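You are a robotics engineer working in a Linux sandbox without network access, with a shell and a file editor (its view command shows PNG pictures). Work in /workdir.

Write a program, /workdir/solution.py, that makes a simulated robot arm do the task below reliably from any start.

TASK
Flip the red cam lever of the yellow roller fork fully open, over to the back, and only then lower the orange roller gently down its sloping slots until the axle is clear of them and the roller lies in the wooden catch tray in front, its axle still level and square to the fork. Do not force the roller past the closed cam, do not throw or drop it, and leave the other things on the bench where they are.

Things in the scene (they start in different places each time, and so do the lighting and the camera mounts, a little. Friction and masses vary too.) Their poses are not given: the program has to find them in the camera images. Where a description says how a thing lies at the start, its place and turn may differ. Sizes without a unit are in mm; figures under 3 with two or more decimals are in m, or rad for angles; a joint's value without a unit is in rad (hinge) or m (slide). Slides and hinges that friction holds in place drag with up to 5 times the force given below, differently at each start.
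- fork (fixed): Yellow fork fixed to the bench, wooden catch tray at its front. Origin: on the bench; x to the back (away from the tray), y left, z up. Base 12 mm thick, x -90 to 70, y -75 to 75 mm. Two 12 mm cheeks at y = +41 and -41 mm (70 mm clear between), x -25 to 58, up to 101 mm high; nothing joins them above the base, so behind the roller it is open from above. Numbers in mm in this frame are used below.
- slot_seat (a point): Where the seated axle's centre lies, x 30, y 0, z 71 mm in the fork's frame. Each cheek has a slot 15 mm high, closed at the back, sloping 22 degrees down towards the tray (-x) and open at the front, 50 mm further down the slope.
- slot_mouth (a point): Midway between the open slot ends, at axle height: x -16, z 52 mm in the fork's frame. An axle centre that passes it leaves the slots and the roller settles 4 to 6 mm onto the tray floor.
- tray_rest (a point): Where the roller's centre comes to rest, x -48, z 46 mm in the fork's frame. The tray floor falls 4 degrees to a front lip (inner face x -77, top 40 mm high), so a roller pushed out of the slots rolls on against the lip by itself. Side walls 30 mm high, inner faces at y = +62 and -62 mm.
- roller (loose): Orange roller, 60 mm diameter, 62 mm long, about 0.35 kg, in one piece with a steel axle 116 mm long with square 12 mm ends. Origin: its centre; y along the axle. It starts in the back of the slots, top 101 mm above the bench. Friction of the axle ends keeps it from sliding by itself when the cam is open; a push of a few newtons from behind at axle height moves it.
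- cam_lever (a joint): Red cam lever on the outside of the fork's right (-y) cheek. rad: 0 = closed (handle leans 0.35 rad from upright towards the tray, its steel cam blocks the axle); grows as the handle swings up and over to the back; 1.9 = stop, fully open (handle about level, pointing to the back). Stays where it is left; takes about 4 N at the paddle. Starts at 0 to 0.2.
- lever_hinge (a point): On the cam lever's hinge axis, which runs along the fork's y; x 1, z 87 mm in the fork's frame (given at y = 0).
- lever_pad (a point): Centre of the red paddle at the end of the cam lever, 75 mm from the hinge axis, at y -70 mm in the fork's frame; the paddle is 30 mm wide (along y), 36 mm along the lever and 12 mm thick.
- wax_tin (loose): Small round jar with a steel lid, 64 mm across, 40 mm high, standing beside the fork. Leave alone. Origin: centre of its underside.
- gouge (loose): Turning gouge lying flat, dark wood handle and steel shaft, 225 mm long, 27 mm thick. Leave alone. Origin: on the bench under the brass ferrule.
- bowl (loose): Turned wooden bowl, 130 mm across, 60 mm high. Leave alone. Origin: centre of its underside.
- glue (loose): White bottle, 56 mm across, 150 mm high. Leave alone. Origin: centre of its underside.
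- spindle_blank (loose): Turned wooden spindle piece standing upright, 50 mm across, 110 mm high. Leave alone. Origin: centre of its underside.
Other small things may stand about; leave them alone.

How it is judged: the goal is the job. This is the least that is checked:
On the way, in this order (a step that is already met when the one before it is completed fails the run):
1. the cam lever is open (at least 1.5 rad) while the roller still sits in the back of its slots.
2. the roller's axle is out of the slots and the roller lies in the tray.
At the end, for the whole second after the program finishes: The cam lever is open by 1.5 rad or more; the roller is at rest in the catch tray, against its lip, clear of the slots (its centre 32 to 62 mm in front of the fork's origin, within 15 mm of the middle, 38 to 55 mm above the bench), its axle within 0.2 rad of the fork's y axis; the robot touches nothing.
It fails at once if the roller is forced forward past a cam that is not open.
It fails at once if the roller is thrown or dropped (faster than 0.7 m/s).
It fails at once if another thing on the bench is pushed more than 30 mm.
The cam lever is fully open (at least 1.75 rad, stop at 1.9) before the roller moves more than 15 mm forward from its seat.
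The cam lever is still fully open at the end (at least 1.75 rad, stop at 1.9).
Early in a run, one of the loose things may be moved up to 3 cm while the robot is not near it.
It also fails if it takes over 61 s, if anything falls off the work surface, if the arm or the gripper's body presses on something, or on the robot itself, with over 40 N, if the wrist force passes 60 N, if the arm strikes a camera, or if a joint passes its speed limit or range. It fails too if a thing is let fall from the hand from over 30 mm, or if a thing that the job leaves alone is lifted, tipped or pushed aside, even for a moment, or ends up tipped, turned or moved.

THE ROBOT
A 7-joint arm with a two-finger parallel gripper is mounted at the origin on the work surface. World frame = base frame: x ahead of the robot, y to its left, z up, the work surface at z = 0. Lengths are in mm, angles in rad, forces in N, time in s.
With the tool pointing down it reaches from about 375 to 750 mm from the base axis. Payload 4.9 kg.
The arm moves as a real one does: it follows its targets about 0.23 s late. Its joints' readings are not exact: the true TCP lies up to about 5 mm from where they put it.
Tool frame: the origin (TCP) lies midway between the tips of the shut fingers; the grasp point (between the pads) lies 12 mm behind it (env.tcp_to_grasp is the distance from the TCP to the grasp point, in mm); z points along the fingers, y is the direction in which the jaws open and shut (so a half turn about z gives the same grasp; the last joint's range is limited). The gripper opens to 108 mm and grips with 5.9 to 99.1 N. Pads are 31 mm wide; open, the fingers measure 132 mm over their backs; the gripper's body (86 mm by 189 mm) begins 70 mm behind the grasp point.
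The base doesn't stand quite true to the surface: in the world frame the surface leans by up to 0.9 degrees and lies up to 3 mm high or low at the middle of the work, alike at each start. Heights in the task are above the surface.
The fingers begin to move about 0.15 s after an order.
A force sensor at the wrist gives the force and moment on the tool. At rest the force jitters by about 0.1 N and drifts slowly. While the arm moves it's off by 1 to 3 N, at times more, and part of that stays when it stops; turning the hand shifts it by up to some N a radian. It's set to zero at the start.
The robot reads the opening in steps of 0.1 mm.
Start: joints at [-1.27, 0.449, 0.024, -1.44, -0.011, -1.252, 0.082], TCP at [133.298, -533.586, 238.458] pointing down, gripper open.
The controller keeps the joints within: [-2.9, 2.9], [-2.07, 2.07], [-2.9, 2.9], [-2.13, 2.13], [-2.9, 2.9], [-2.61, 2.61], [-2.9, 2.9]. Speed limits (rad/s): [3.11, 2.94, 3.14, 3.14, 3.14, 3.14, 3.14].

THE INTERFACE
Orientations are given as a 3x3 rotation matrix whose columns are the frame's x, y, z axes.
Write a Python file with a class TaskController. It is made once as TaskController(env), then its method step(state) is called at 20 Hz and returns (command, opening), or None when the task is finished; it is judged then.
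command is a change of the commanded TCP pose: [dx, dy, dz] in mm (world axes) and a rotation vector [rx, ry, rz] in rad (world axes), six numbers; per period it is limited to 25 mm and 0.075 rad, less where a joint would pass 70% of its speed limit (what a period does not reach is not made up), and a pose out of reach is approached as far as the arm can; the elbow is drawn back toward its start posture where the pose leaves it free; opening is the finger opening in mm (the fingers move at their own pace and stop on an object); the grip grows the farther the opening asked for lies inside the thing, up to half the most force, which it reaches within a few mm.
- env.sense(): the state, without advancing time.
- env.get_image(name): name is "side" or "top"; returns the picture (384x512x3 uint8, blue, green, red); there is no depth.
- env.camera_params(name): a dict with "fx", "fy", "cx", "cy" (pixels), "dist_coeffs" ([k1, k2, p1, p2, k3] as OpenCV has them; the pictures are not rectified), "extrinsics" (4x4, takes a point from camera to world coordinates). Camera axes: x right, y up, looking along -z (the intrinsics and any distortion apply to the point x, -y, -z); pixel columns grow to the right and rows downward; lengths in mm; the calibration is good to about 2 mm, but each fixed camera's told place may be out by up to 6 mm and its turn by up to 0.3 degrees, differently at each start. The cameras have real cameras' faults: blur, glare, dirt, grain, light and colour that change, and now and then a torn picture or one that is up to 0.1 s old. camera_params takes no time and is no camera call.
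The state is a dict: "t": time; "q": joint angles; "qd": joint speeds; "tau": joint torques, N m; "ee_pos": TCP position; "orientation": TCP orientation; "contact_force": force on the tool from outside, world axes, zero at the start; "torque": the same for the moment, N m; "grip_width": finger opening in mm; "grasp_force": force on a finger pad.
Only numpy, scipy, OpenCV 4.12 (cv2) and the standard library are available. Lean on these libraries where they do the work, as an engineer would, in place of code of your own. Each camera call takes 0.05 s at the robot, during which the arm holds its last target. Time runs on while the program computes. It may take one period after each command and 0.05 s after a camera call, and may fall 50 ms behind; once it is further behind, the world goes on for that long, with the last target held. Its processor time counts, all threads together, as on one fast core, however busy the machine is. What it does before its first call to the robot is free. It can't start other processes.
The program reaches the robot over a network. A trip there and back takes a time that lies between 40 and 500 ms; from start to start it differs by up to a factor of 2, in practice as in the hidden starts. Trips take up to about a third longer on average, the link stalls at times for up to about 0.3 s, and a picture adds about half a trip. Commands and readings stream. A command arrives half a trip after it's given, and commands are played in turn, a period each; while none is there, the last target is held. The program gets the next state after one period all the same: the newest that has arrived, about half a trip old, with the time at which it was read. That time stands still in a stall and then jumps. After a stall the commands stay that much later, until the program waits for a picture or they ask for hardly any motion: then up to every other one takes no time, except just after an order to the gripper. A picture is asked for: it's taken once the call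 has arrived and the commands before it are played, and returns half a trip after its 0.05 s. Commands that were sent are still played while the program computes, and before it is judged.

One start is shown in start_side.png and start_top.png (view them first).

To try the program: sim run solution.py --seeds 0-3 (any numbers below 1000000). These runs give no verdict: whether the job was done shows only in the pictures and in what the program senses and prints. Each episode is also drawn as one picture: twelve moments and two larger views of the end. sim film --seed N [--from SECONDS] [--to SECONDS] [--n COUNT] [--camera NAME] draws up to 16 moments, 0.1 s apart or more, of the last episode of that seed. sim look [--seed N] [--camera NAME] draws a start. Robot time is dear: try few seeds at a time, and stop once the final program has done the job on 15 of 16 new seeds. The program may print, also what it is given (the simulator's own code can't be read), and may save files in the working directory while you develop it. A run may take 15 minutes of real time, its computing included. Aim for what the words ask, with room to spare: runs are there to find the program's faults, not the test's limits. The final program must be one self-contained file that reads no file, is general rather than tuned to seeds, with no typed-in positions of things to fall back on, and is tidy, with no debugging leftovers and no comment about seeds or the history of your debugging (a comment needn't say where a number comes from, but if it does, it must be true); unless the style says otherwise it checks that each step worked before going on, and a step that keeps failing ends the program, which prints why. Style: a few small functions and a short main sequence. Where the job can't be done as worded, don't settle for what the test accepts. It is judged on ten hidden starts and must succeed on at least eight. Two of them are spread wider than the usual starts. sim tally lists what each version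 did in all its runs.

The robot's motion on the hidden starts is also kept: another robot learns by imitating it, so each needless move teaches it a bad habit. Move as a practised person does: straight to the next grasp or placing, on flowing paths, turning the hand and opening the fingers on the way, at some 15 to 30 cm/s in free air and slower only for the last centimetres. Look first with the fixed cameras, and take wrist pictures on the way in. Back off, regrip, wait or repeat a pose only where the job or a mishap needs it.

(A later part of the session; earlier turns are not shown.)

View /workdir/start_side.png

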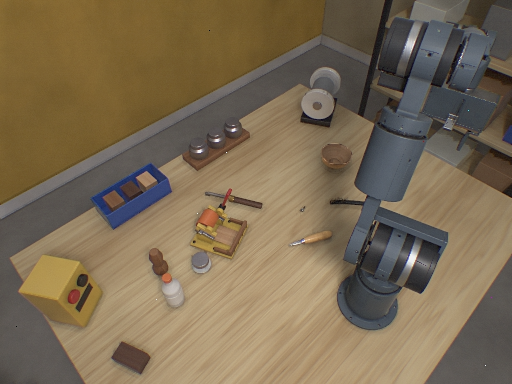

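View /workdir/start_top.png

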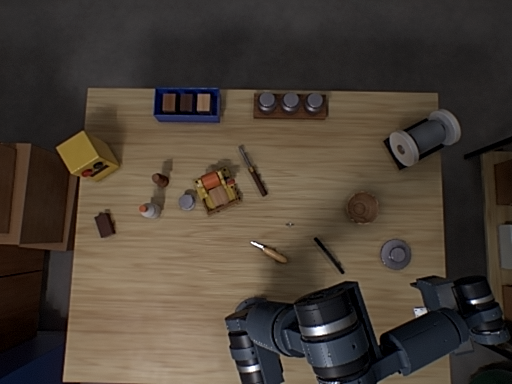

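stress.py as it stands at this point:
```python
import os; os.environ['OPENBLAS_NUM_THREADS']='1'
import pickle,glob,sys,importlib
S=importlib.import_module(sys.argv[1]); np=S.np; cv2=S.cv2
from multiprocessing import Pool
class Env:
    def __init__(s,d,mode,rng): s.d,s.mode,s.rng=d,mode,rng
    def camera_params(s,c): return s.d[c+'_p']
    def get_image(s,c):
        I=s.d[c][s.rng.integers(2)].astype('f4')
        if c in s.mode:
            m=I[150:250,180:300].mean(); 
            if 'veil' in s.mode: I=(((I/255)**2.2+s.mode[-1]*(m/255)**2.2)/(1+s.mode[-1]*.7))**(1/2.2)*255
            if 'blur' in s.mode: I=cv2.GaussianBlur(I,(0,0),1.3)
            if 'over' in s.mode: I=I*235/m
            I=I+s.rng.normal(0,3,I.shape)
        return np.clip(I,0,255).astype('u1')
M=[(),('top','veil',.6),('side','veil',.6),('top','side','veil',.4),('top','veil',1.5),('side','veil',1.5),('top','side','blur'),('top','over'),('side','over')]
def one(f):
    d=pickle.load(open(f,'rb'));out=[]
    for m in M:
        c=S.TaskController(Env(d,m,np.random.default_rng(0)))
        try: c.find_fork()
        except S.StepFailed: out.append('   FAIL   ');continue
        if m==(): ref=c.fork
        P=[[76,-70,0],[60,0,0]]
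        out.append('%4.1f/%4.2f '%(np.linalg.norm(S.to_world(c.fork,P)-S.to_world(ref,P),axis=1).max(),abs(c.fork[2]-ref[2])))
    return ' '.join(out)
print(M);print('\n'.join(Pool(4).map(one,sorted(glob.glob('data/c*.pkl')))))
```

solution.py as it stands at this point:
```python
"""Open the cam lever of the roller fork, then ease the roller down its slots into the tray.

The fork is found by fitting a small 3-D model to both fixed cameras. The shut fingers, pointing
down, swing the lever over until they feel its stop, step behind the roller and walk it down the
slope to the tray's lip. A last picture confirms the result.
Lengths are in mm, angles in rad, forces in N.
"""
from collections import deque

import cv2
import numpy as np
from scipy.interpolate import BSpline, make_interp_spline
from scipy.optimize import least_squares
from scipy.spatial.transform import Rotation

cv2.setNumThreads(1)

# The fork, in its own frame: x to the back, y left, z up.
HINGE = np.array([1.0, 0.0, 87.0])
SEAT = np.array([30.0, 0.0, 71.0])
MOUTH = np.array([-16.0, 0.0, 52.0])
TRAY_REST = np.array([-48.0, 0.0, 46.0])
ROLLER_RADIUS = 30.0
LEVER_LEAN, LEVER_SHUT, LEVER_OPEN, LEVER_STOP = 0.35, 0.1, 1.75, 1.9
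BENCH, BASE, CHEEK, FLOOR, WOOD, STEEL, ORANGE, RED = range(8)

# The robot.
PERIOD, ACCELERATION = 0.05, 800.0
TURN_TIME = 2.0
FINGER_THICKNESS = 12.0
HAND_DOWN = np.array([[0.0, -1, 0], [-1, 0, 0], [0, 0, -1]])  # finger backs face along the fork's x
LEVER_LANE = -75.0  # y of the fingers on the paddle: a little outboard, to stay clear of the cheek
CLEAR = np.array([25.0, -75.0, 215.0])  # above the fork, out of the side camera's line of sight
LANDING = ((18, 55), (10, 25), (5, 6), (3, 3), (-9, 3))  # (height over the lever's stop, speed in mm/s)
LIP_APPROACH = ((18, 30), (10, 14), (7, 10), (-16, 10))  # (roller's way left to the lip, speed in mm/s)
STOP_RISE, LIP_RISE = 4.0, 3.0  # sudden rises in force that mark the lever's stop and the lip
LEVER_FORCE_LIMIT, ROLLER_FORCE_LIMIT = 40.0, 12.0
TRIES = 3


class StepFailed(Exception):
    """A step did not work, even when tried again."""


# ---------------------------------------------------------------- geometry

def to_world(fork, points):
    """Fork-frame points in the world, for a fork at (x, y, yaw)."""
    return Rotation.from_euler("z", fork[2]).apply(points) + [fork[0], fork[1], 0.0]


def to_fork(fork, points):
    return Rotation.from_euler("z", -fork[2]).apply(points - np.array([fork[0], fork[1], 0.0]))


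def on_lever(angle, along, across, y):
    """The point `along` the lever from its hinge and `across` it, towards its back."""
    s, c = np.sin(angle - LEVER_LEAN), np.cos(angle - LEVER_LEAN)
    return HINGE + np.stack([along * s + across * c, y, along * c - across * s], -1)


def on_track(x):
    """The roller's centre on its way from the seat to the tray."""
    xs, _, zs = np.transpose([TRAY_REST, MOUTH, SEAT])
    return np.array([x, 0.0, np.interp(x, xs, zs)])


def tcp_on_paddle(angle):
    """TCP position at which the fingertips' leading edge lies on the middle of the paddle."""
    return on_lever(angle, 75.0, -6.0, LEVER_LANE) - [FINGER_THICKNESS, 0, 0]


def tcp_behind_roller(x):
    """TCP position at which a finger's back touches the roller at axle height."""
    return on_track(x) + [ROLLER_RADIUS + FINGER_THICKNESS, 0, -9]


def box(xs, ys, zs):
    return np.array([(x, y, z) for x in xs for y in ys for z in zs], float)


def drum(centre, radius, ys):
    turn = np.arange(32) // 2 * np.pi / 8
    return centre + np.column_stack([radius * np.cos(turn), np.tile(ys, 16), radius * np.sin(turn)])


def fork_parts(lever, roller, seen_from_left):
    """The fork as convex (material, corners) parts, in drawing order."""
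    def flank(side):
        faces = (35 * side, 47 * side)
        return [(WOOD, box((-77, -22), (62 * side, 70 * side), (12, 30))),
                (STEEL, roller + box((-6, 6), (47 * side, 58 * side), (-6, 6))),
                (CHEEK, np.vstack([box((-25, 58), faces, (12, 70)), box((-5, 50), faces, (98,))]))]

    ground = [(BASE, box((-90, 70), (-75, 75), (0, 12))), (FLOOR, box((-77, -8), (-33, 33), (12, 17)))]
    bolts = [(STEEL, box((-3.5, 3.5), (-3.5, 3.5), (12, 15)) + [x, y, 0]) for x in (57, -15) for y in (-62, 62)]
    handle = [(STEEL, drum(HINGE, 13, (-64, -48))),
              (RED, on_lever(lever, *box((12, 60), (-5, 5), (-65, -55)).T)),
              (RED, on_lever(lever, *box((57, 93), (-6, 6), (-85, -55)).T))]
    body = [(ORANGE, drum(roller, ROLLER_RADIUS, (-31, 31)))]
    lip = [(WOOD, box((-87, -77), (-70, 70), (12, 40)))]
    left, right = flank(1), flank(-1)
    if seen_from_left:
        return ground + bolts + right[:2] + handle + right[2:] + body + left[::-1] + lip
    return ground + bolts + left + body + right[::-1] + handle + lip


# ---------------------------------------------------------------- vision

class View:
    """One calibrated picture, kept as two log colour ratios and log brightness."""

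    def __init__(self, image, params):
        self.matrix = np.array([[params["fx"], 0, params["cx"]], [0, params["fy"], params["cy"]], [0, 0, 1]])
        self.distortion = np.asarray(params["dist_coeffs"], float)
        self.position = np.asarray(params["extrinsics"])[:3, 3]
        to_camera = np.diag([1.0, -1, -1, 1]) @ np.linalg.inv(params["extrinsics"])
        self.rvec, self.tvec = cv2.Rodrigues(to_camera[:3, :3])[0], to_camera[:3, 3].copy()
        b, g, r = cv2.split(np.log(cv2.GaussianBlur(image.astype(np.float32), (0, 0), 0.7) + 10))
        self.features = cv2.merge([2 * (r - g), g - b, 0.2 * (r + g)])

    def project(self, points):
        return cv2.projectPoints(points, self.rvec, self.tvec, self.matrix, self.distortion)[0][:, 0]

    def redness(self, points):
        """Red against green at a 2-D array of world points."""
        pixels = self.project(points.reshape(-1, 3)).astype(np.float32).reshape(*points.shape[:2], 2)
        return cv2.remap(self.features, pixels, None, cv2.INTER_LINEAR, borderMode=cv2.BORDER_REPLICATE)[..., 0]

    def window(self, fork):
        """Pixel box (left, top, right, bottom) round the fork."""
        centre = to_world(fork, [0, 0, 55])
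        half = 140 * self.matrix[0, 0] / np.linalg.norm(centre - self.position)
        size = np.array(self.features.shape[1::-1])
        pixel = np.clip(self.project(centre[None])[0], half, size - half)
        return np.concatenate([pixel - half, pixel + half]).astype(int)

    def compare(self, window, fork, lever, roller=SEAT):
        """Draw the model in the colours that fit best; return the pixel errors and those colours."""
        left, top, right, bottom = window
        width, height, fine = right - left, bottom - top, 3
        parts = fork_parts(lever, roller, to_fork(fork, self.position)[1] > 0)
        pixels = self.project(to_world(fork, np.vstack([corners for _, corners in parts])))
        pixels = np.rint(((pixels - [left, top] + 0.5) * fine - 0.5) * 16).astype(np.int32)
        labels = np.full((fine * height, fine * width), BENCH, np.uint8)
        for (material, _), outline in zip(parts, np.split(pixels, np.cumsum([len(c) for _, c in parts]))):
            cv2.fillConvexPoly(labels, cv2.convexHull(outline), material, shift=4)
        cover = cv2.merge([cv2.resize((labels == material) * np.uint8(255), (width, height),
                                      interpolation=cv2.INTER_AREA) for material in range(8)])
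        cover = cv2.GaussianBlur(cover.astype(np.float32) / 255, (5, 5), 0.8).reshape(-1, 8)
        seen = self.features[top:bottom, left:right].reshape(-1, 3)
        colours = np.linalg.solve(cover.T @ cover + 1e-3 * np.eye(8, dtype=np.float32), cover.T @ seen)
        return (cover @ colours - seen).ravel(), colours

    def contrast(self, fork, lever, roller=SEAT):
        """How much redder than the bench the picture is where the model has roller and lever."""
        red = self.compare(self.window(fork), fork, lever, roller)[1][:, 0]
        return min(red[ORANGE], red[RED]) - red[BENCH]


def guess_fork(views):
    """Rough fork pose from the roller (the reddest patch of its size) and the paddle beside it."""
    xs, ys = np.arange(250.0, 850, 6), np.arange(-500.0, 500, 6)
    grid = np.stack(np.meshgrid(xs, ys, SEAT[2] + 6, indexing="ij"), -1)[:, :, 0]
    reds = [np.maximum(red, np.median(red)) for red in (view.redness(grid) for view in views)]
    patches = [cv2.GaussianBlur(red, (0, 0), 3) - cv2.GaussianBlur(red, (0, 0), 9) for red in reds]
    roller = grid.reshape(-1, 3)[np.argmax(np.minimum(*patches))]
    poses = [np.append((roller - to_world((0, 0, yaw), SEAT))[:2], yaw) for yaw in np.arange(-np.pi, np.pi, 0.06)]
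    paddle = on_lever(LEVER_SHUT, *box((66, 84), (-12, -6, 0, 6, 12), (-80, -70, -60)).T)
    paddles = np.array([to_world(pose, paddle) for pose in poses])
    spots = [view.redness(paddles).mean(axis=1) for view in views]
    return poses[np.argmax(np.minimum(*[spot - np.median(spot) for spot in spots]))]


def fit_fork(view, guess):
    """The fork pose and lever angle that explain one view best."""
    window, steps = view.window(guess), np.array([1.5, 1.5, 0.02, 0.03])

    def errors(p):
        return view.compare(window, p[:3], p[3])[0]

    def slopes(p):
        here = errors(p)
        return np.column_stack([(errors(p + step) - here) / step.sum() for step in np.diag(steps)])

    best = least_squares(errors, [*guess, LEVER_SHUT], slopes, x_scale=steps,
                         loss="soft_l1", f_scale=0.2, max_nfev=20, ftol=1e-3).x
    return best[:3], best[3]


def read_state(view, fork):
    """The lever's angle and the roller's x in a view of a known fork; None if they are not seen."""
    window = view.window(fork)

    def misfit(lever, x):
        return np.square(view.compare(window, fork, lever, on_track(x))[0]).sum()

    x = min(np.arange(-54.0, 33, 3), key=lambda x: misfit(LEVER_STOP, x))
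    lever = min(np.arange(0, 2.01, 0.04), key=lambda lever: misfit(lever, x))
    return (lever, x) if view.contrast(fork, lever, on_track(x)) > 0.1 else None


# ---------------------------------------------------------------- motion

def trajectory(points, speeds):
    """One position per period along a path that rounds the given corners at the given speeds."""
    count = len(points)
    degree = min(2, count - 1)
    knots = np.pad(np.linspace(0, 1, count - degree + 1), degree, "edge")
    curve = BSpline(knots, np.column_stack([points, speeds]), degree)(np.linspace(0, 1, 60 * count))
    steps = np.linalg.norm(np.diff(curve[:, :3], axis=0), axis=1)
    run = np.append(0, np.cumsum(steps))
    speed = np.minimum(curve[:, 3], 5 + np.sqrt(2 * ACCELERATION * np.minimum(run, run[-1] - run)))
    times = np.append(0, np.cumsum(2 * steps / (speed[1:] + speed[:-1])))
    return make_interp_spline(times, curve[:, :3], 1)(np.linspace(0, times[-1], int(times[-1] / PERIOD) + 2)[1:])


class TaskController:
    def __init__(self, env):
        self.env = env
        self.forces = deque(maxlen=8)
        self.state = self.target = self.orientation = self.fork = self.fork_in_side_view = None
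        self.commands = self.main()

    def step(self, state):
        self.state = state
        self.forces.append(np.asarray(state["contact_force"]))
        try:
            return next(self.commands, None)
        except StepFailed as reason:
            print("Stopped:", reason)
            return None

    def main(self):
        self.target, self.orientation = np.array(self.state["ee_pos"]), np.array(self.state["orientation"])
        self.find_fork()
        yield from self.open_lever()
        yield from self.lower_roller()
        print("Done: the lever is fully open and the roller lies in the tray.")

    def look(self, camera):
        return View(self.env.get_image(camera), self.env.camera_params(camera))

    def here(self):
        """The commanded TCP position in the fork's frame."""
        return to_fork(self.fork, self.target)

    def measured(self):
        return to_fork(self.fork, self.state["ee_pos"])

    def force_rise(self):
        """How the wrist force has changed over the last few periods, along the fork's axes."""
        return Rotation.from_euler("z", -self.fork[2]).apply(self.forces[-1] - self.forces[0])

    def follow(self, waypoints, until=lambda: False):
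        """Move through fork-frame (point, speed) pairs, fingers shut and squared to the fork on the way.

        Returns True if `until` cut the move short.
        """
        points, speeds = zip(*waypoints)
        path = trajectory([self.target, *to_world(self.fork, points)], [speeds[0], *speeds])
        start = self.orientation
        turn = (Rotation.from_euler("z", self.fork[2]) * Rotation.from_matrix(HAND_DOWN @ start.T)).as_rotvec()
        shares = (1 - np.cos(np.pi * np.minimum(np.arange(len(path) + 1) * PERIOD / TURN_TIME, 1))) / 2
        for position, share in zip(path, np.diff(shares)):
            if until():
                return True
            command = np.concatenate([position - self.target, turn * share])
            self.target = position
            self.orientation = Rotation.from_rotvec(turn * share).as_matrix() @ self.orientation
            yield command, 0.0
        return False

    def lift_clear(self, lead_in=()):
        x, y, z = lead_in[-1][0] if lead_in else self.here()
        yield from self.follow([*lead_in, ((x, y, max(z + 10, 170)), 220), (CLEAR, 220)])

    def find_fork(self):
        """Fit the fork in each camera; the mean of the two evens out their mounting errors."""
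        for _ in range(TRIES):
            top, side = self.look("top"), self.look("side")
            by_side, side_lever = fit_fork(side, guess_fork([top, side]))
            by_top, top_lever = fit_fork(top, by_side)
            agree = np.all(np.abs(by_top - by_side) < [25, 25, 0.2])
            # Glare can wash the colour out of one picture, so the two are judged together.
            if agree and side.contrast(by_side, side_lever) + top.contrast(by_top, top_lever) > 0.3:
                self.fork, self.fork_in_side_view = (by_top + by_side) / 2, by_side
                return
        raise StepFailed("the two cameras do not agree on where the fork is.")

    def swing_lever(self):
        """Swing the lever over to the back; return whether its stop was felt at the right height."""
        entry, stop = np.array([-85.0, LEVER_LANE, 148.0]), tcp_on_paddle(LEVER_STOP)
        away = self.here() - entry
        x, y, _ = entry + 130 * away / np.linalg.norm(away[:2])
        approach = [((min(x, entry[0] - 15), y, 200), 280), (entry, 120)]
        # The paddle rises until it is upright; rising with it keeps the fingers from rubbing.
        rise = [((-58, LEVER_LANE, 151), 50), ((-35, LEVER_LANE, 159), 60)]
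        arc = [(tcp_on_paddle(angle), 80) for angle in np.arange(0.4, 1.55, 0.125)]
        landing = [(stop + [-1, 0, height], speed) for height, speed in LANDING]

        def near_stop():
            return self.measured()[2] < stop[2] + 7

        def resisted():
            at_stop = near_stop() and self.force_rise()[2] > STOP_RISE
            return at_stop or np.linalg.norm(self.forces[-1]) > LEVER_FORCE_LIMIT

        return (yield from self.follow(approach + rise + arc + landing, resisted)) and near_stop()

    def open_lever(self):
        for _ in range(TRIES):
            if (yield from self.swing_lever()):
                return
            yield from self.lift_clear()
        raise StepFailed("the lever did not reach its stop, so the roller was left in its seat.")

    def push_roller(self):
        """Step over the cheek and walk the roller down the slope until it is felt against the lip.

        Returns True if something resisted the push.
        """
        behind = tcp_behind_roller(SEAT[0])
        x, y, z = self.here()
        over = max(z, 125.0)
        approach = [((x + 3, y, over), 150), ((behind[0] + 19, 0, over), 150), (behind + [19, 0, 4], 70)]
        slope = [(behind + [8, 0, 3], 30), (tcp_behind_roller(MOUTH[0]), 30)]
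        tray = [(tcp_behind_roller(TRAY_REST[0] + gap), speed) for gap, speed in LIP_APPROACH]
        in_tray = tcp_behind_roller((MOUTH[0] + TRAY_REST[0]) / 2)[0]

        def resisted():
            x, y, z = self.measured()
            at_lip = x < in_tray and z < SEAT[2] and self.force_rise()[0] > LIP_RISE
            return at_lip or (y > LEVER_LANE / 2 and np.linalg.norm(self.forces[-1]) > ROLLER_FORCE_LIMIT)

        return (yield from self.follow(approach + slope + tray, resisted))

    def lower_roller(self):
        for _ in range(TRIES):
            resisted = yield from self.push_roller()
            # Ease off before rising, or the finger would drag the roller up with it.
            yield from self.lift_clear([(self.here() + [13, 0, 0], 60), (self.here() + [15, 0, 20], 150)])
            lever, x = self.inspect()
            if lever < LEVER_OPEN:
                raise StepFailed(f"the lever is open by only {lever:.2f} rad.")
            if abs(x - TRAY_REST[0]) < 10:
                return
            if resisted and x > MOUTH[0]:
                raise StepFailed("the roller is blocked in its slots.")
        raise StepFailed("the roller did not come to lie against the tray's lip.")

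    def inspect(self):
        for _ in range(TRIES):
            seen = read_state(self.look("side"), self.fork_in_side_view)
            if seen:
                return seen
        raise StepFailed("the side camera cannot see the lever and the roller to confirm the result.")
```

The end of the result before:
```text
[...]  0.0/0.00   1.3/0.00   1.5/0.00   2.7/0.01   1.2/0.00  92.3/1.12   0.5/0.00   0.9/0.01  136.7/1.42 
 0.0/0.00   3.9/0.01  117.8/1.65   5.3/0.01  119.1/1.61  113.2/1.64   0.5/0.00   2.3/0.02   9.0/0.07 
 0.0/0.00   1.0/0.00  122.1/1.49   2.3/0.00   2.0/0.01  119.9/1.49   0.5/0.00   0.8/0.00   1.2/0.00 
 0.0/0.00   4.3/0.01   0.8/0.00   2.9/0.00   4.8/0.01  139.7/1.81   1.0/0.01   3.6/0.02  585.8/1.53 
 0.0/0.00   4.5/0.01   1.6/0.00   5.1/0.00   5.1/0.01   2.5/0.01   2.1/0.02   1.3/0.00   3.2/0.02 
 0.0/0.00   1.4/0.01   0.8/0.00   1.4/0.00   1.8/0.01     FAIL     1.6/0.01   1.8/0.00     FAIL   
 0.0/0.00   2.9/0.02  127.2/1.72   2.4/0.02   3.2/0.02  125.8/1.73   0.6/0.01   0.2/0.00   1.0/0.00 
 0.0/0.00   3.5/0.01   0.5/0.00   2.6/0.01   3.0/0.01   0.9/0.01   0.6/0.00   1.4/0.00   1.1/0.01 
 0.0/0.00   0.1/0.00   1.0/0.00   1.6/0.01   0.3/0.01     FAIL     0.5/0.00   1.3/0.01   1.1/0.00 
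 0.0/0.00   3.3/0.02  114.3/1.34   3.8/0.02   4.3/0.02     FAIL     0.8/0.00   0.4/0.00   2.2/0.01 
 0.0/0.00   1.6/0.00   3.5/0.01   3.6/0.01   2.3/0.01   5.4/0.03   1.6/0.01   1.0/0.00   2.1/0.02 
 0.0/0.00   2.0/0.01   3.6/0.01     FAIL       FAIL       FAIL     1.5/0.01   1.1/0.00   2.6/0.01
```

```bash
cd /workdir; python3 - <<'E'
s=open('solution.py').read()
def rep(a,b):
    global s
    assert s.count(a)==1,a
    s=s.replace(a,b)
i=s.index('def guess_fork');j=s.index('def read_state')
s=s[:i]+'''def guess_forks(views):
    """A few rough fork poses, from the roller (the reddest patch of its size) and red spots beside it."""
    xs, ys = np.arange(250.0, 850, 6), np.arange(-500.0, 500, 6)
    grid = np.stack(np.meshgrid(xs, ys, SEAT[2] + 6, indexing="ij"), -1)[:, :, 0]
    reds = [np.maximum(red, np.median(red)) for red in (view.redness(grid) for view in views)]
    patches = [cv2.GaussianBlur(red, (0, 0), 3) - cv2.GaussianBlur(red, (0, 0), 9) for red in reds]
    roller = grid.reshape(-1, 3)[np.argmax(np.prod(np.maximum(patches, 0), axis=0))]
    poses = [np.append((roller - to_world((0, 0, yaw), SEAT))[:2], yaw) for yaw in np.arange(-np.pi, np.pi, 0.06)]
    paddle = on_lever(LEVER_SHUT, *box((66, 84), (-12, -6, 0, 6, 12), (-80, -70, -60)).T)
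    paddles = np.array([to_world(pose, paddle) for pose in poses])
    spots = [view.redness(paddles).mean(axis=1) for view in views]
    score = np.prod([np.maximum(spot - np.median(spot), 0) + 0.02 for spot in spots], axis=0)
    peaks = argrelmax(score, order=6, mode="wrap")[0]
    return [poses[i] for i in peaks[np.argsort(-score[peaks])[:3]]]


def fit_fork(view, window, guess):
    """The fork pose and lever angle that explain one view best."""
    steps = np.array([1.5, 1.5, 0.02, 0.03])

    def errors(p):
        return view.compare(window, p[:3], p[3])[0]

    def slopes(p):
        here = errors(p)
        return np.column_stack([(errors(p + step) - here) / step.sum() for step in np.diag(steps)])

    best = least_squares(errors, [*guess, LEVER_SHUT], slopes, x_scale=steps,
                         loss="soft_l1", f_scale=0.2, max_nfev=15, ftol=1e-3)
    return Fit(best.x[:3], best.x[3], best.cost)


def locate(top, side):
    """The fork's pose as each of the two views has it; None if they give no trustworthy answer."""
    guesses, fits = guess_forks([top, side]), []
    for guess in guesses:
        by_side = fit_fork(side, side.window(guesses[0]), guess)
        fits.append((fit_fork(top, top.window(guesses[0]), by_side.pose), by_side))
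    if not fits:
        return None
    by_top, by_side = min(fits, key=lambda pair: pair[0].cost * pair[1].cost)
    agree = np.all(np.abs(by_top.pose - by_side.pose) < [25, 25, 0.2])
    # Glare can wash the colour out of one picture, so the two are judged together.
    contrast = top.contrast(by_top.pose, by_top.lever) + side.contrast(by_side.pose, by_side.lever)
    return (by_top.pose, by_side.pose) if agree and contrast > 0.2 else None


'''+s[j:]
i=s.index('            top, side = self.look("top")');j=s.index('        raise StepFailed("the two cameras')
s=s[:i]+'''            poses = locate(self.look("top"), self.look("side"))
            if poses:
                self.fork, self.fork_in_side_view = np.mean(poses, axis=0), poses[1]
                return
'''+s[j:]
rep('the two cameras do not agree on where the fork is.','the fork could not be found in both cameras.')
rep('import deque','import deque, namedtuple')
rep('from scipy.spatial','from scipy.signal import argrelmax\nfrom scipy.spatial')
rep('TRIES = 3\n','TRIES = 3\n\nFit = namedtuple("Fit", "pose lever cost")\n')
open('solution.py','w').write(s)
E
time python3 stress.py solution
```

```text
[(), ('top', 'veil', 0.6), ('side', 'veil', 0.6), ('top', 'side', 'veil', 0.4), ('top', 'veil', 1.5), ('side', 'veil', 1.5), ('top', 'side', 'blur'), ('top', 'over'), ('side', 'over')]
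 0.0/0.00   1.5/0.01   0.1/0.00   1.5/0.01   1.9/0.01   1.4/0.01   1.2/0.01   1.8/0.01     FAIL   
 0.0/0.00   0.2/0.00   0.3/0.00   1.1/0.01   0.5/0.01   0.5/0.00   0.6/0.00   0.3/0.00   0.6/0.00 
 0.0/0.00   0.8/0.01   0.6/0.00   1.4/0.01   1.2/0.01   1.0/0.00   0.7/0.00   0.4/0.00   0.4/0.00 
 0.0/0.00   1.5/0.00   1.3/0.00   3.1/0.01   1.8/0.01   2.6/0.01   0.3/0.00   0.7/0.00   1.5/0.01 
 0.0/0.00   3.7/0.01   3.0/0.01   5.2/0.00   5.5/0.01   7.6/0.05   0.3/0.00   1.5/0.01   9.9/0.08 
 0.0/0.00   0.3/0.00   1.7/0.00   1.3/0.00   0.6/0.00   3.4/0.01   1.2/0.00   0.5/0.01   1.3/0.01 
 0.0/0.00   3.9/0.01   0.7/0.00   2.9/0.00   4.5/0.00   0.7/0.00   1.0/0.01   3.9/0.02  587.4/3.21 
 0.0/0.00   4.7/0.01   1.2/0.01   5.3/0.00   6.3/0.02   1.8/0.01   2.2/0.02   1.9/0.01   3.3/0.02 
 0.0/0.00   1.3/0.00   0.5/0.00   1.5/0.00   1.5/0.00   0.5/0.00   1.0/0.00   1.8/0.00   0.9/0.01 
 0.0/0.00   1.4/0.01   1.0/0.01   2.0/0.01   2.0/0.01   1.3/0.00   0.4/0.00   1.0/0.01   1.2/0.00 
 0.0/0.00   2.2/0.00   0.3/0.00   2.0/0.00   2.3/0.00   0.7/0.00   0.3/0.00   1.3/0.00   1.0/0.00 
 0.0/0.00   0.6/0.01   2.1/0.02   0.6/0.00   0.4/0.00   3.0/0.03   0.2/0.00   1.1/0.01   1.1/0.00 
 0.0/0.00   3.5/0.02   2.0/0.02   4.2/0.03   4.0/0.03   1.0/0.00   0.8/0.00   0.6/0.00   2.1/0.01 
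 0.0/0.00   1.2/0.00   2.5/0.01   3.0/0.01   1.9/0.01   5.6/0.03   0.6/0.00   0.5/0.00   1.9/0.02 
 0.0/0.00   1.0/0.01   4.4/0.02   3.1/0.00   1.5/0.02     FAIL     1.2/0.01   1.0/0.00   2.8/0.00 

real	0m54.596s
user	2m42.526s
sys	0m8.471s
```

```bash
cd /workdir; sim run solution.py --seeds 2002 | grep -v -e printed -e drawn; sim run solution.py --seeds 3000-3007 | grep -v -e printed -e drawn
```

```text
seed 2002: ran (19.36 s, 0.47 s of it while the program computed)
  peaks (forces smoothed over 0.04 s; joint_speed as a share of its limit): {'wrist_N': 19.47, 'joint_speed': 0.36}
    Done: the lever is fully open and the roller lies in the tray.
1 run
seed 3000: ran (18.32 s, 0.56 s of it while the program computed)
  peaks (forces smoothed over 0.04 s; joint_speed as a share of its limit): {'wrist_N': 19.88, 'joint_speed': 0.32}
    Done: the lever is fully open and the roller lies in the tray.
seed 3001: ran (17.24 s, 0.42 s of it while the program computed)
  peaks (forces smoothed over 0.04 s; joint_speed as a share of its limit): {'wrist_N': 16.43, 'joint_speed': 0.22}
    Done: the lever is fully open and the roller lies in the tray.
seed 3002: ran (17.15 s, 0.56 s of it while the program computed)
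  peaks (forces smoothed over 0.04 s; joint_speed as a share of its limit): {'wrist_N': 27.7, 'joint_speed': 0.26}
    Done: the lever is fully open and the roller lies in the tray.
seed 3003: ran (17.78 s, 0.52 s of it while the program computed)
  peaks (forces smoothed over 0.04 s; joint_speed as a share of its limit): {'wrist_N': 23.62, 'joint_speed': 0.22}
    Done: the lever is fully open and the roller lies in the tray.
seed 3004: ran (19.43 s, 0.38 s of it while the program computed)
  peaks (forces smoothed over 0.04 s; joint_speed as a share of its limit): {'wrist_N': 23.55, 'joint_speed': 0.24}
    Done: the lever is fully open and the roller lies in the tray.
seed 3005: ran (20.15 s, 0.73 s of it while the program computed)
  peaks (forces smoothed over 0.04 s; joint_speed as a share of its limit): {'wrist_N': 22.3, 'joint_speed': 0.23}
    Done: the lever is fully open and the roller lies in the tray.
seed 3006: ran (16.56 s, 0.6 s of it while the program computed)
  peaks (forces smoothed over 0.04 s; joint_speed as a share of its limit): {'wrist_N': 19.52, 'joint_speed': 0.3}
    Done: the lever is fully open and the roller lies in the tray.
seed 3007: ran (18.77 s, 0.52 s of it while the program computed)
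  peaks (forces smoothed over 0.04 s; joint_speed as a share of its limit): {'wrist_N': 23.23, 'joint_speed': 0.23}
    Done: the lever is fully open and the roller lies in the tray.
8 run
```

```bash
cd /workdir; sim run solution.py --seeds 3008-3015 | grep -v -e printed -e drawn; python3 - <<'E'
import cv2,glob,numpy as np
T=[]
for s in range(3000,3016):
    im=cv2.imread(sorted(glob.glob(f'pics/film_*_{s}.png'))[-1])
    a=im[0:225,0:300]; b=im[675:1125,600:1200]
    T.append(cv2.resize(b[165:345,170:410],None,fx=2,fy=2,interpolation=cv2.INTER_CUBIC))
cv2.imwrite('z.png',np.vstack([np.hstack(T[i:i+4]) for i in range(0,16,4)]))
T=[]
for s in range(3000,3016):
    im=cv2.imread(sorted(glob.glob(f'pics/film_*_{s}.png'))[-1])
    a=im[0:225,0:300].astype('f4'); b=im[450:675,900:1200].astype('f4'); a*=b[150:,:150].mean((0,1))/a[150:,:150].mean((0,1))
    T.append(cv2.resize(np.clip(128+1.5*(b-a),0,255).astype('u1')[70:190,60:220],None,fx=3,fy=3,interpolation=cv2.INTER_CUBIC))
cv2.imwrite('z2.png',np.vstack([np.hstack(T[i:i+4]) for i in range(0,16,4)]))
E
```

View /workdir/z.png

View /workdir/z2.png

```text
seed 3008: ran (20.12 s, 0.5 s of it while the program computed)
  peaks (forces smoothed over 0.04 s; joint_speed as a share of its limit): {'wrist_N': 29.15, 'joint_speed': 0.27}
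    Done: the lever is fully open and the roller lies in the tray.
seed 3009: ran (16.37 s, 0.57 s of it while the program computed)
  peaks (forces smoothed over 0.04 s; joint_speed as a share of its limit): {'wrist_N': 26.49, 'joint_speed': 0.35}
    Done: the lever is fully open and the roller lies in the tray.
seed 3010: ran (16.42 s, 0.5 s of it while the program computed)
  peaks (forces smoothed over 0.04 s; joint_speed as a share of its limit): {'wrist_N': 22.99, 'joint_speed': 0.34}
    Done: the lever is fully open and the roller lies in the tray.
seed 3011: ran (18.46 s, 0.65 s of it while the program computed)
  peaks (forces smoothed over 0.04 s; joint_speed as a share of its limit): {'wrist_N': 25.32, 'joint_speed': 0.24}
    Done: the lever is fully open and the roller lies in the tray.
seed 3012: ran (17.48 s, 0.4 s of it while the program computed)
  peaks (forces smoothed over 0.04 s; joint_speed as a share of its limit): {'wrist_N': 21.33, 'joint_speed': 0.29}
    Done: the lever is fully open and the roller lies in the tray.
seed 3013: ran (16.07 s, 0.41 s of it while the program computed)
  peaks (forces smoothed over 0.04 s; joint_speed as a share of its limit): {'wrist_N': 26.0, 'joint_speed': 0.32}
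    Done: the lever is fully open and the roller lies in the tray.
seed 3014: ran (17.87 s, 0.79 s of it while the program computed)
  peaks (forces smoothed over 0.04 s; joint_speed as a share of its limit): {'wrist_N': 24.35, 'joint_speed': 0.17}
    Done: the lever is fully open and the roller lies in the tray.
seed 3015: ran (16.49 s, 0.47 s of it while the program computed)
  peaks (forces smoothed over 0.04 s; joint_speed as a share of its limit): {'wrist_N': 15.61, 'joint_speed': 0.3}
    Done: the lever is fully open and the roller lies in the tray.
8 run
```

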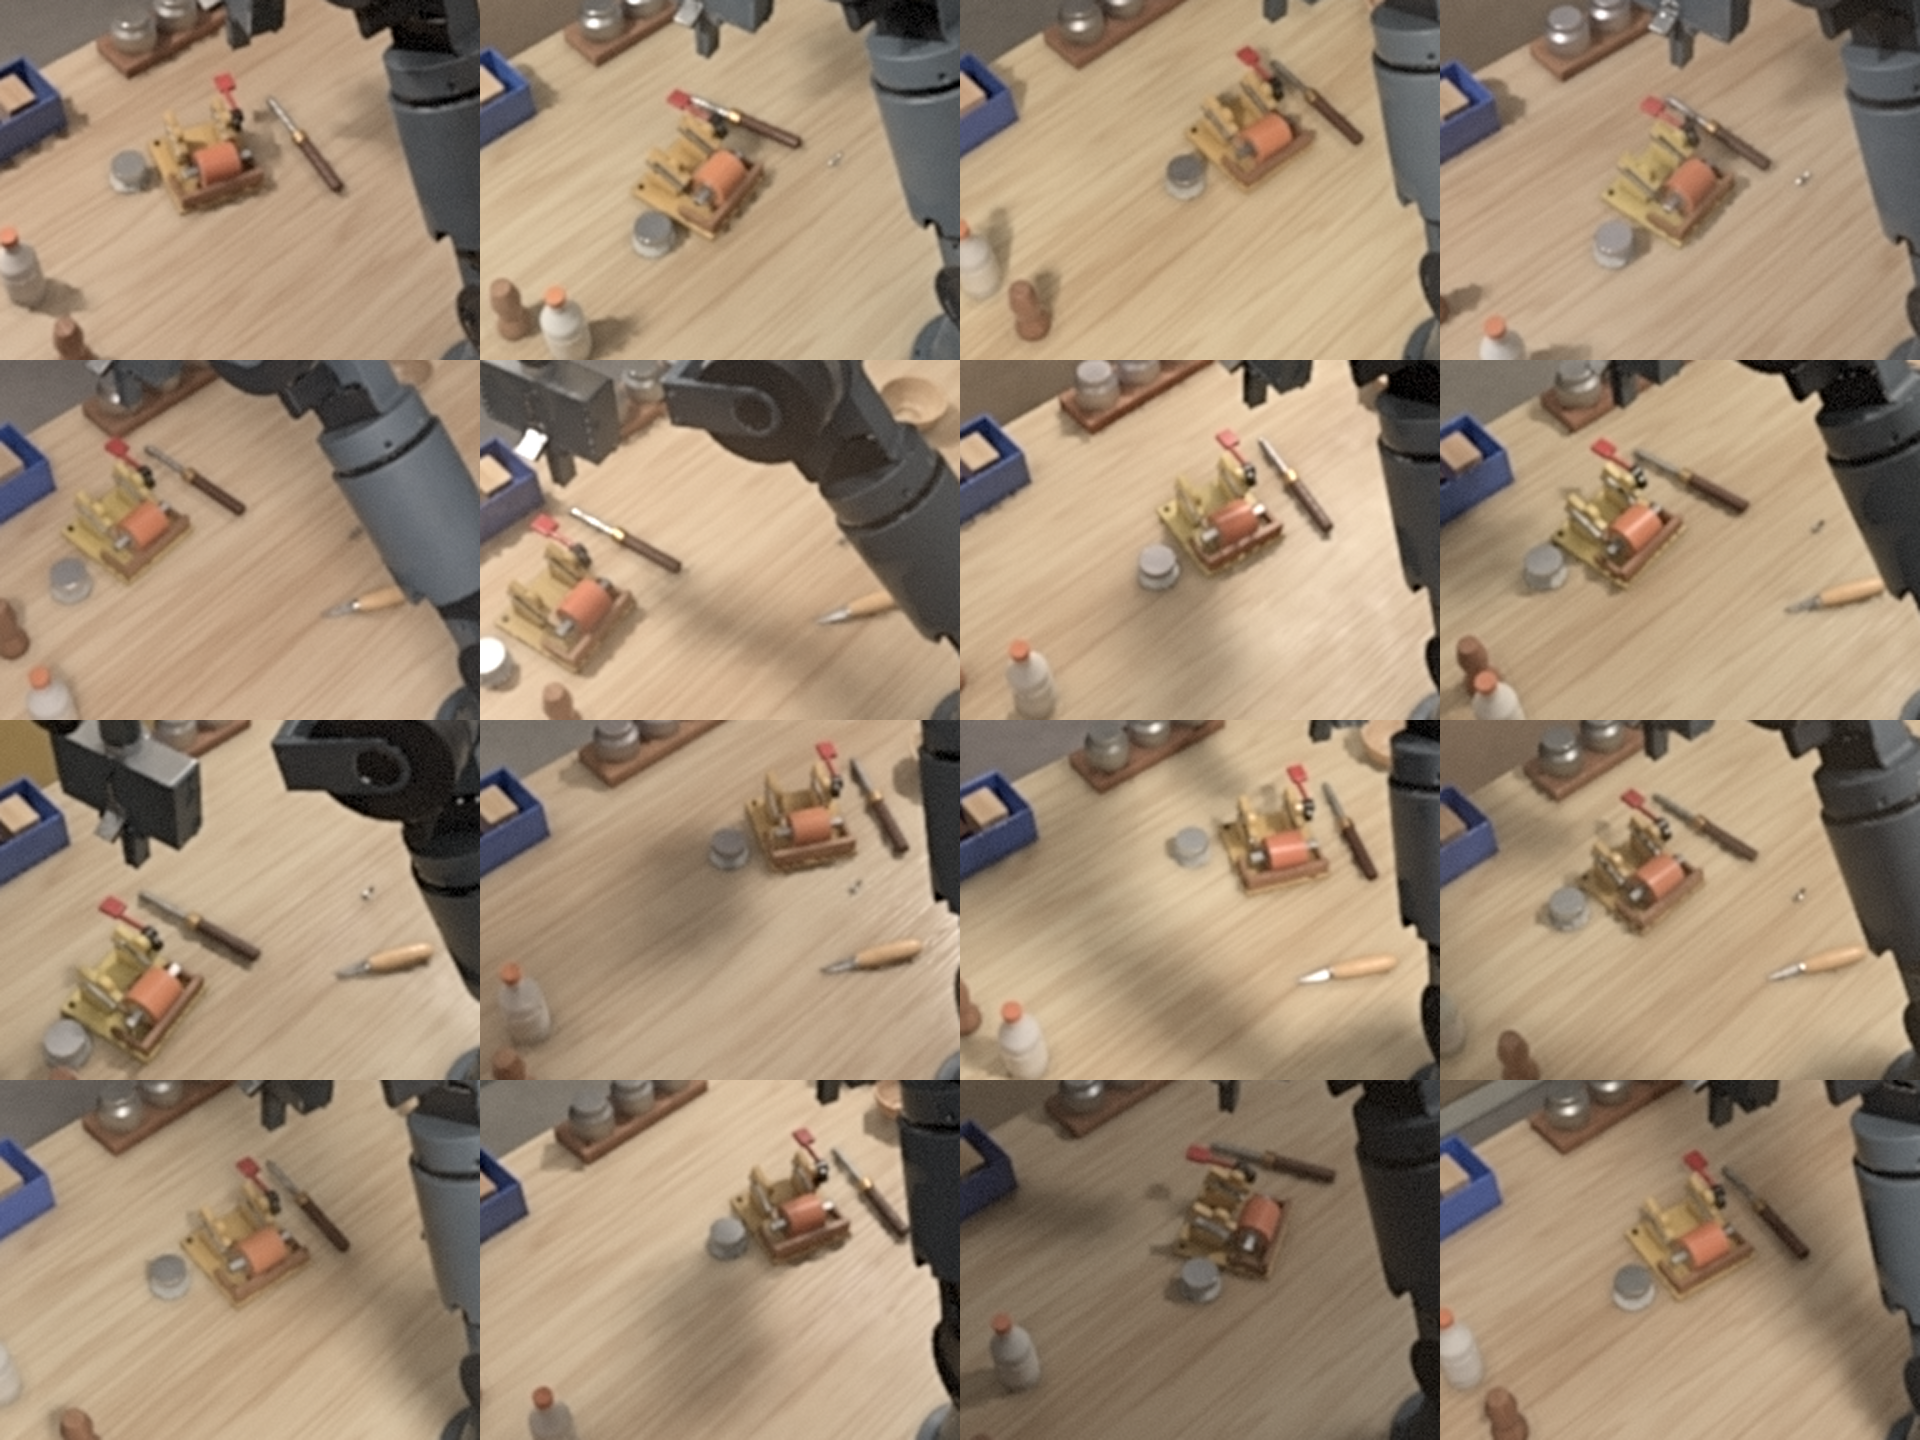

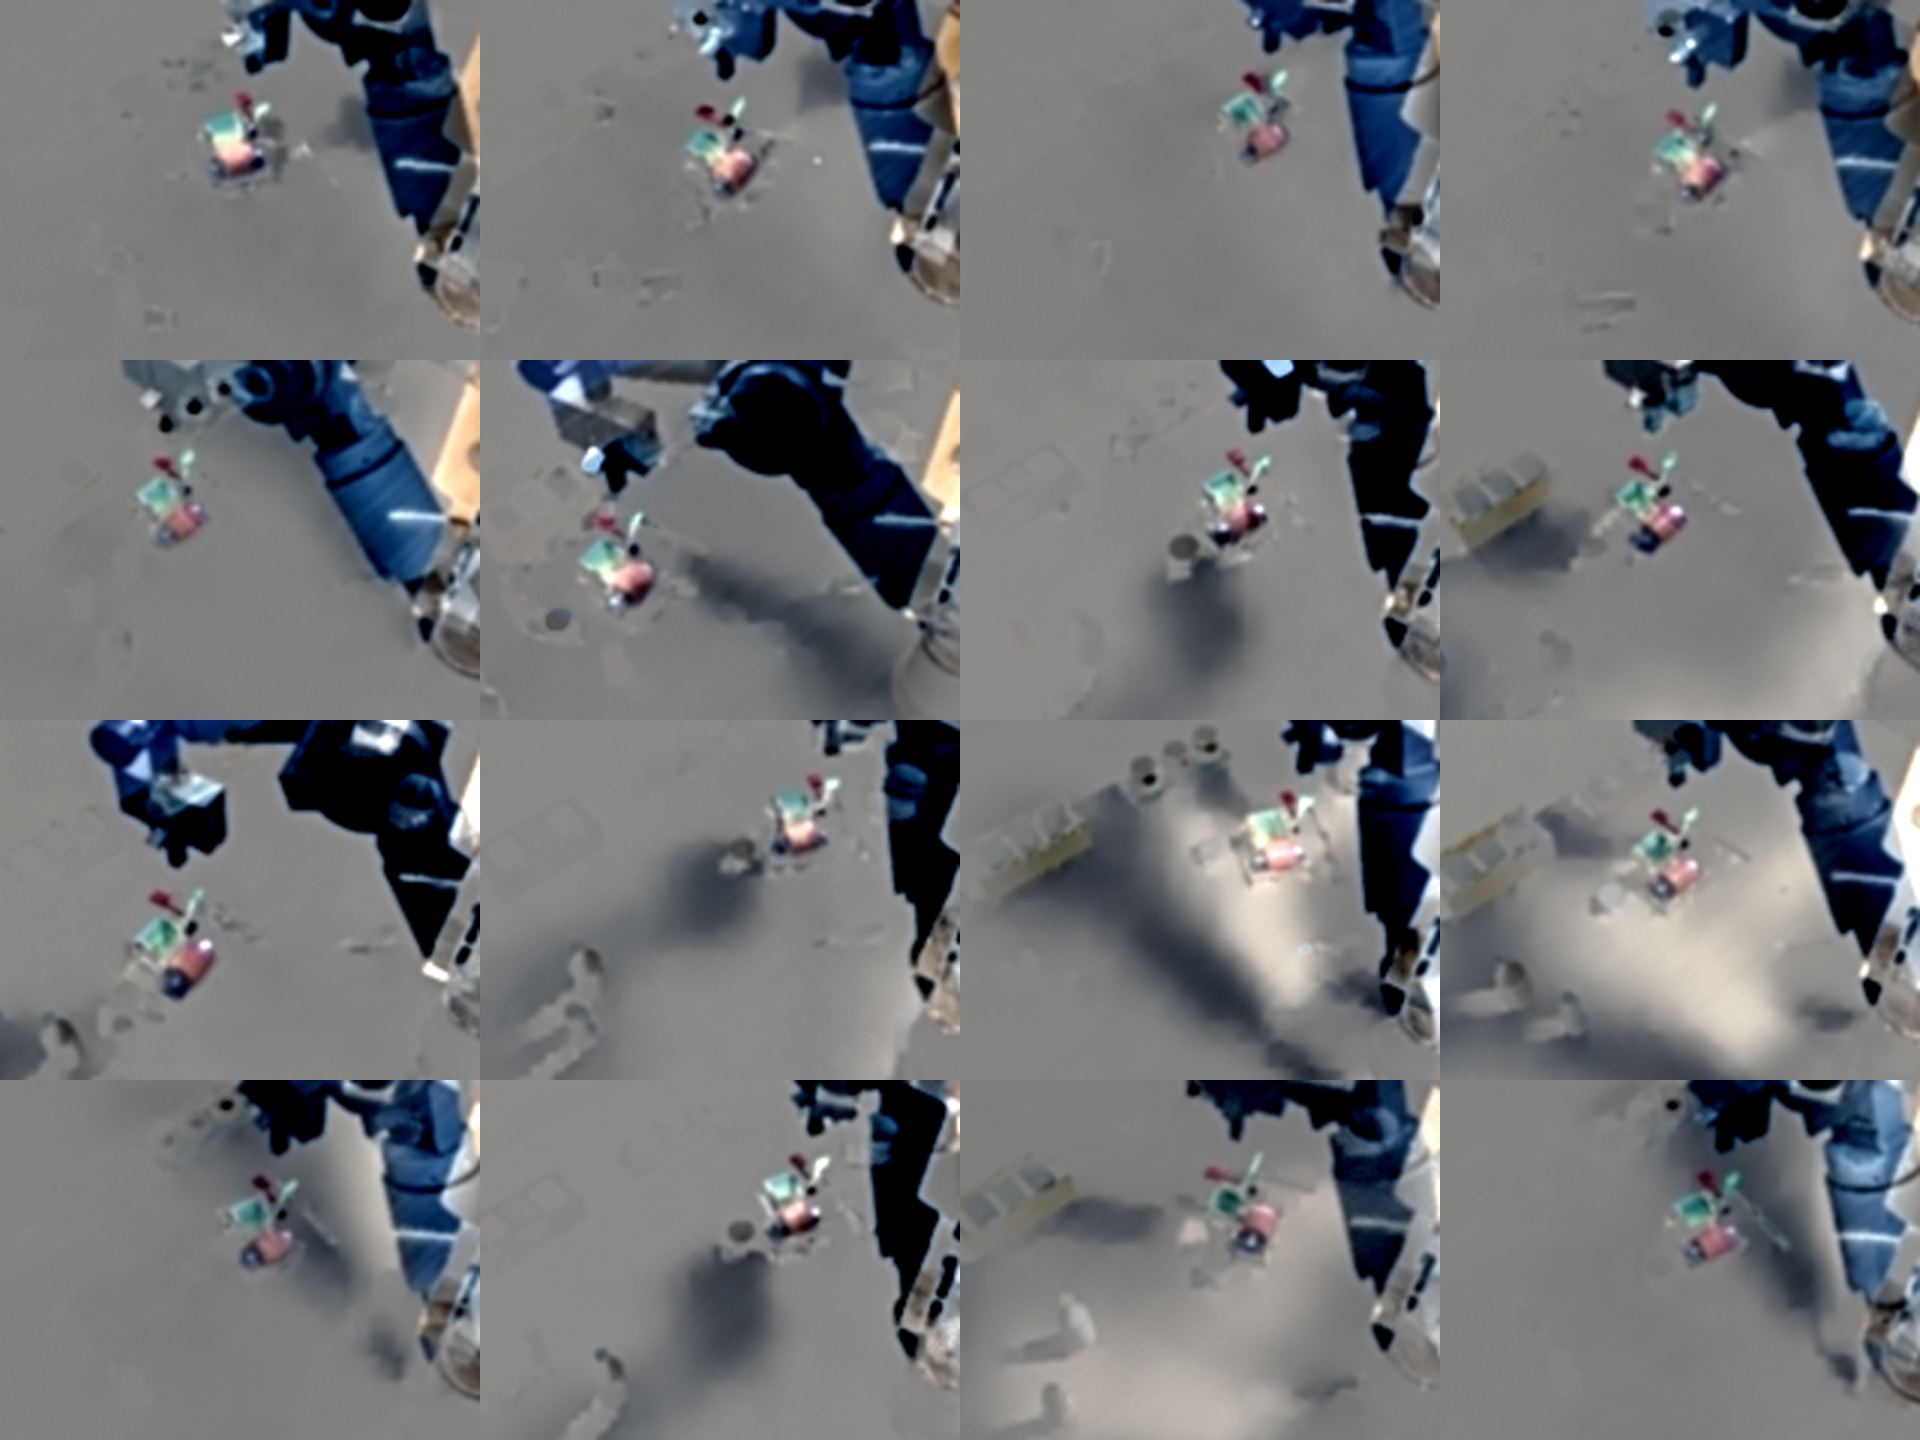

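```bash
cd /workdir; sed -n 1,48p solution.py; grep -n -i -E "seed|debug|pickle|open\(|dbg" solution.py; wc -l solution.py; sim tally | tail -30; rm -f t1.py t2.py t3.py z.png z2.png top_m.png side_m.png
```

```text
"""Open the cam lever of the roller fork, then ease the roller down its slots into the tray.

The fork is found by fitting a small 3-D model to both fixed cameras. The shut fingers, pointing
down, swing the lever over until they feel its stop, step behind the roller and walk it down the
slope to the tray's lip. A last picture confirms the result.
Lengths are in mm, angles in rad, forces in N.
"""
from collections import deque, namedtuple

import cv2
import numpy as np
from scipy.interpolate import BSpline, make_interp_spline
from scipy.optimize import least_squares
from scipy.signal import argrelmax
from scipy.spatial.transform import Rotation

cv2.setNumThreads(1)

# The fork, in its own frame: x to the back, y left, z up.
HINGE = np.array([1.0, 0.0, 87.0])
SEAT = np.array([30.0, 0.0, 71.0])
MOUTH = np.array([-16.0, 0.0, 52.0])
TRAY_REST = np.array([-48.0, 0.0, 46.0])
ROLLER_RADIUS = 30.0
LEVER_LEAN, LEVER_SHUT, LEVER_OPEN, LEVER_STOP = 0.35, 0.1, 1.75, 1.9
BENCH, BASE, CHEEK, FLOOR, WOOD, STEEL, ORANGE, RED = range(8)

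# The robot.
PERIOD, ACCELERATION = 0.05, 800.0
TURN_TIME = 2.0
FINGER_THICKNESS = 12.0
HAND_DOWN = np.array([[0.0, -1, 0], [-1, 0, 0], [0, 0, -1]])  # finger backs face along the fork's x
LEVER_LANE = -75.0  # y of the fingers on the paddle: a little outboard, to stay clear of the cheek
CLEAR = np.array([25.0, -75.0, 215.0])  # above the fork, out of the side camera's line of sight
LANDING = ((18, 55), (10, 25), (5, 6), (3, 3), (-9, 3))  # (height over the lever's stop, speed in mm/s)
LIP_APPROACH = ((18, 30), (10, 14), (7, 10), (-16, 10))  # (roller's way left to the lip, speed in mm/s)
STOP_RISE, LIP_RISE = 4.0, 3.0  # sudden rises in force that mark the lever's stop and the lip
LEVER_FORCE_LIMIT, ROLLER_FORCE_LIMIT = 40.0, 12.0
TRIES = 3

Fit = namedtuple("Fit", "pose lever cost")


class StepFailed(Exception):
    """A step did not work, even when tried again."""


# ---------------------------------------------------------------- geometry
373 solution.py
version 1, cap.py: 2 runs, on seeds 0-1; peak wrist force 0 N, highest fall 0 mm, largest shift of a thing to be left alone 0 mm
version 2, cap.py: 13 runs, on seeds 2-13,2002; peak wrist force 0 N, highest fall 0 mm, largest shift of a thing to be left alone 0 mm
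version 3, t1.py: 1 runs, on seeds 2; peak wrist force 52 N, highest fall 0 mm, largest shift of a thing to be left alone 0 mm
version 4, t2.py: 4 runs, on seeds 0-3; peak wrist force 26 N, highest fall 0 mm, largest shift of a thing to be left alone 0 mm
version 5, t2.py: 4 runs, on seeds 6,8-9,11; peak wrist force 36 N, highest fall 0 mm, largest shift of a thing to be left alone 0 mm
version 6, t3.py: 1 runs, on seeds 12; peak wrist force 25 N, highest fall 0 mm, largest shift of a thing to be left alone 0 mm
version 7, solution.py: 8 runs, on seeds 1000-1007; peak wrist force 30 N, highest fall 0 mm, largest shift of a thing to be left alone 0 mm
version 8, t2.py: 1 runs, on seeds 1000; peak wrist force 16 N, highest fall 0 mm, largest shift of a thing to be left alone 0 mm
version 9, t2.py: 3 runs, on seeds 2,8,1000; peak wrist force 31 N, highest fall 0 mm, largest shift of a thing to be left alone 0 mm
version 10, solution.py: 8 runs, on seeds 2000-2007; peak wrist force 28 N, highest fall 0 mm, largest shift of a thing to be left alone 0 mm
version 11, solution.py as it stands: 17 runs, on seeds 2002,3000-3015; peak wrist force 29 N, highest fall 0 mm, largest shift of a thing to be left alone 0 mm
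```

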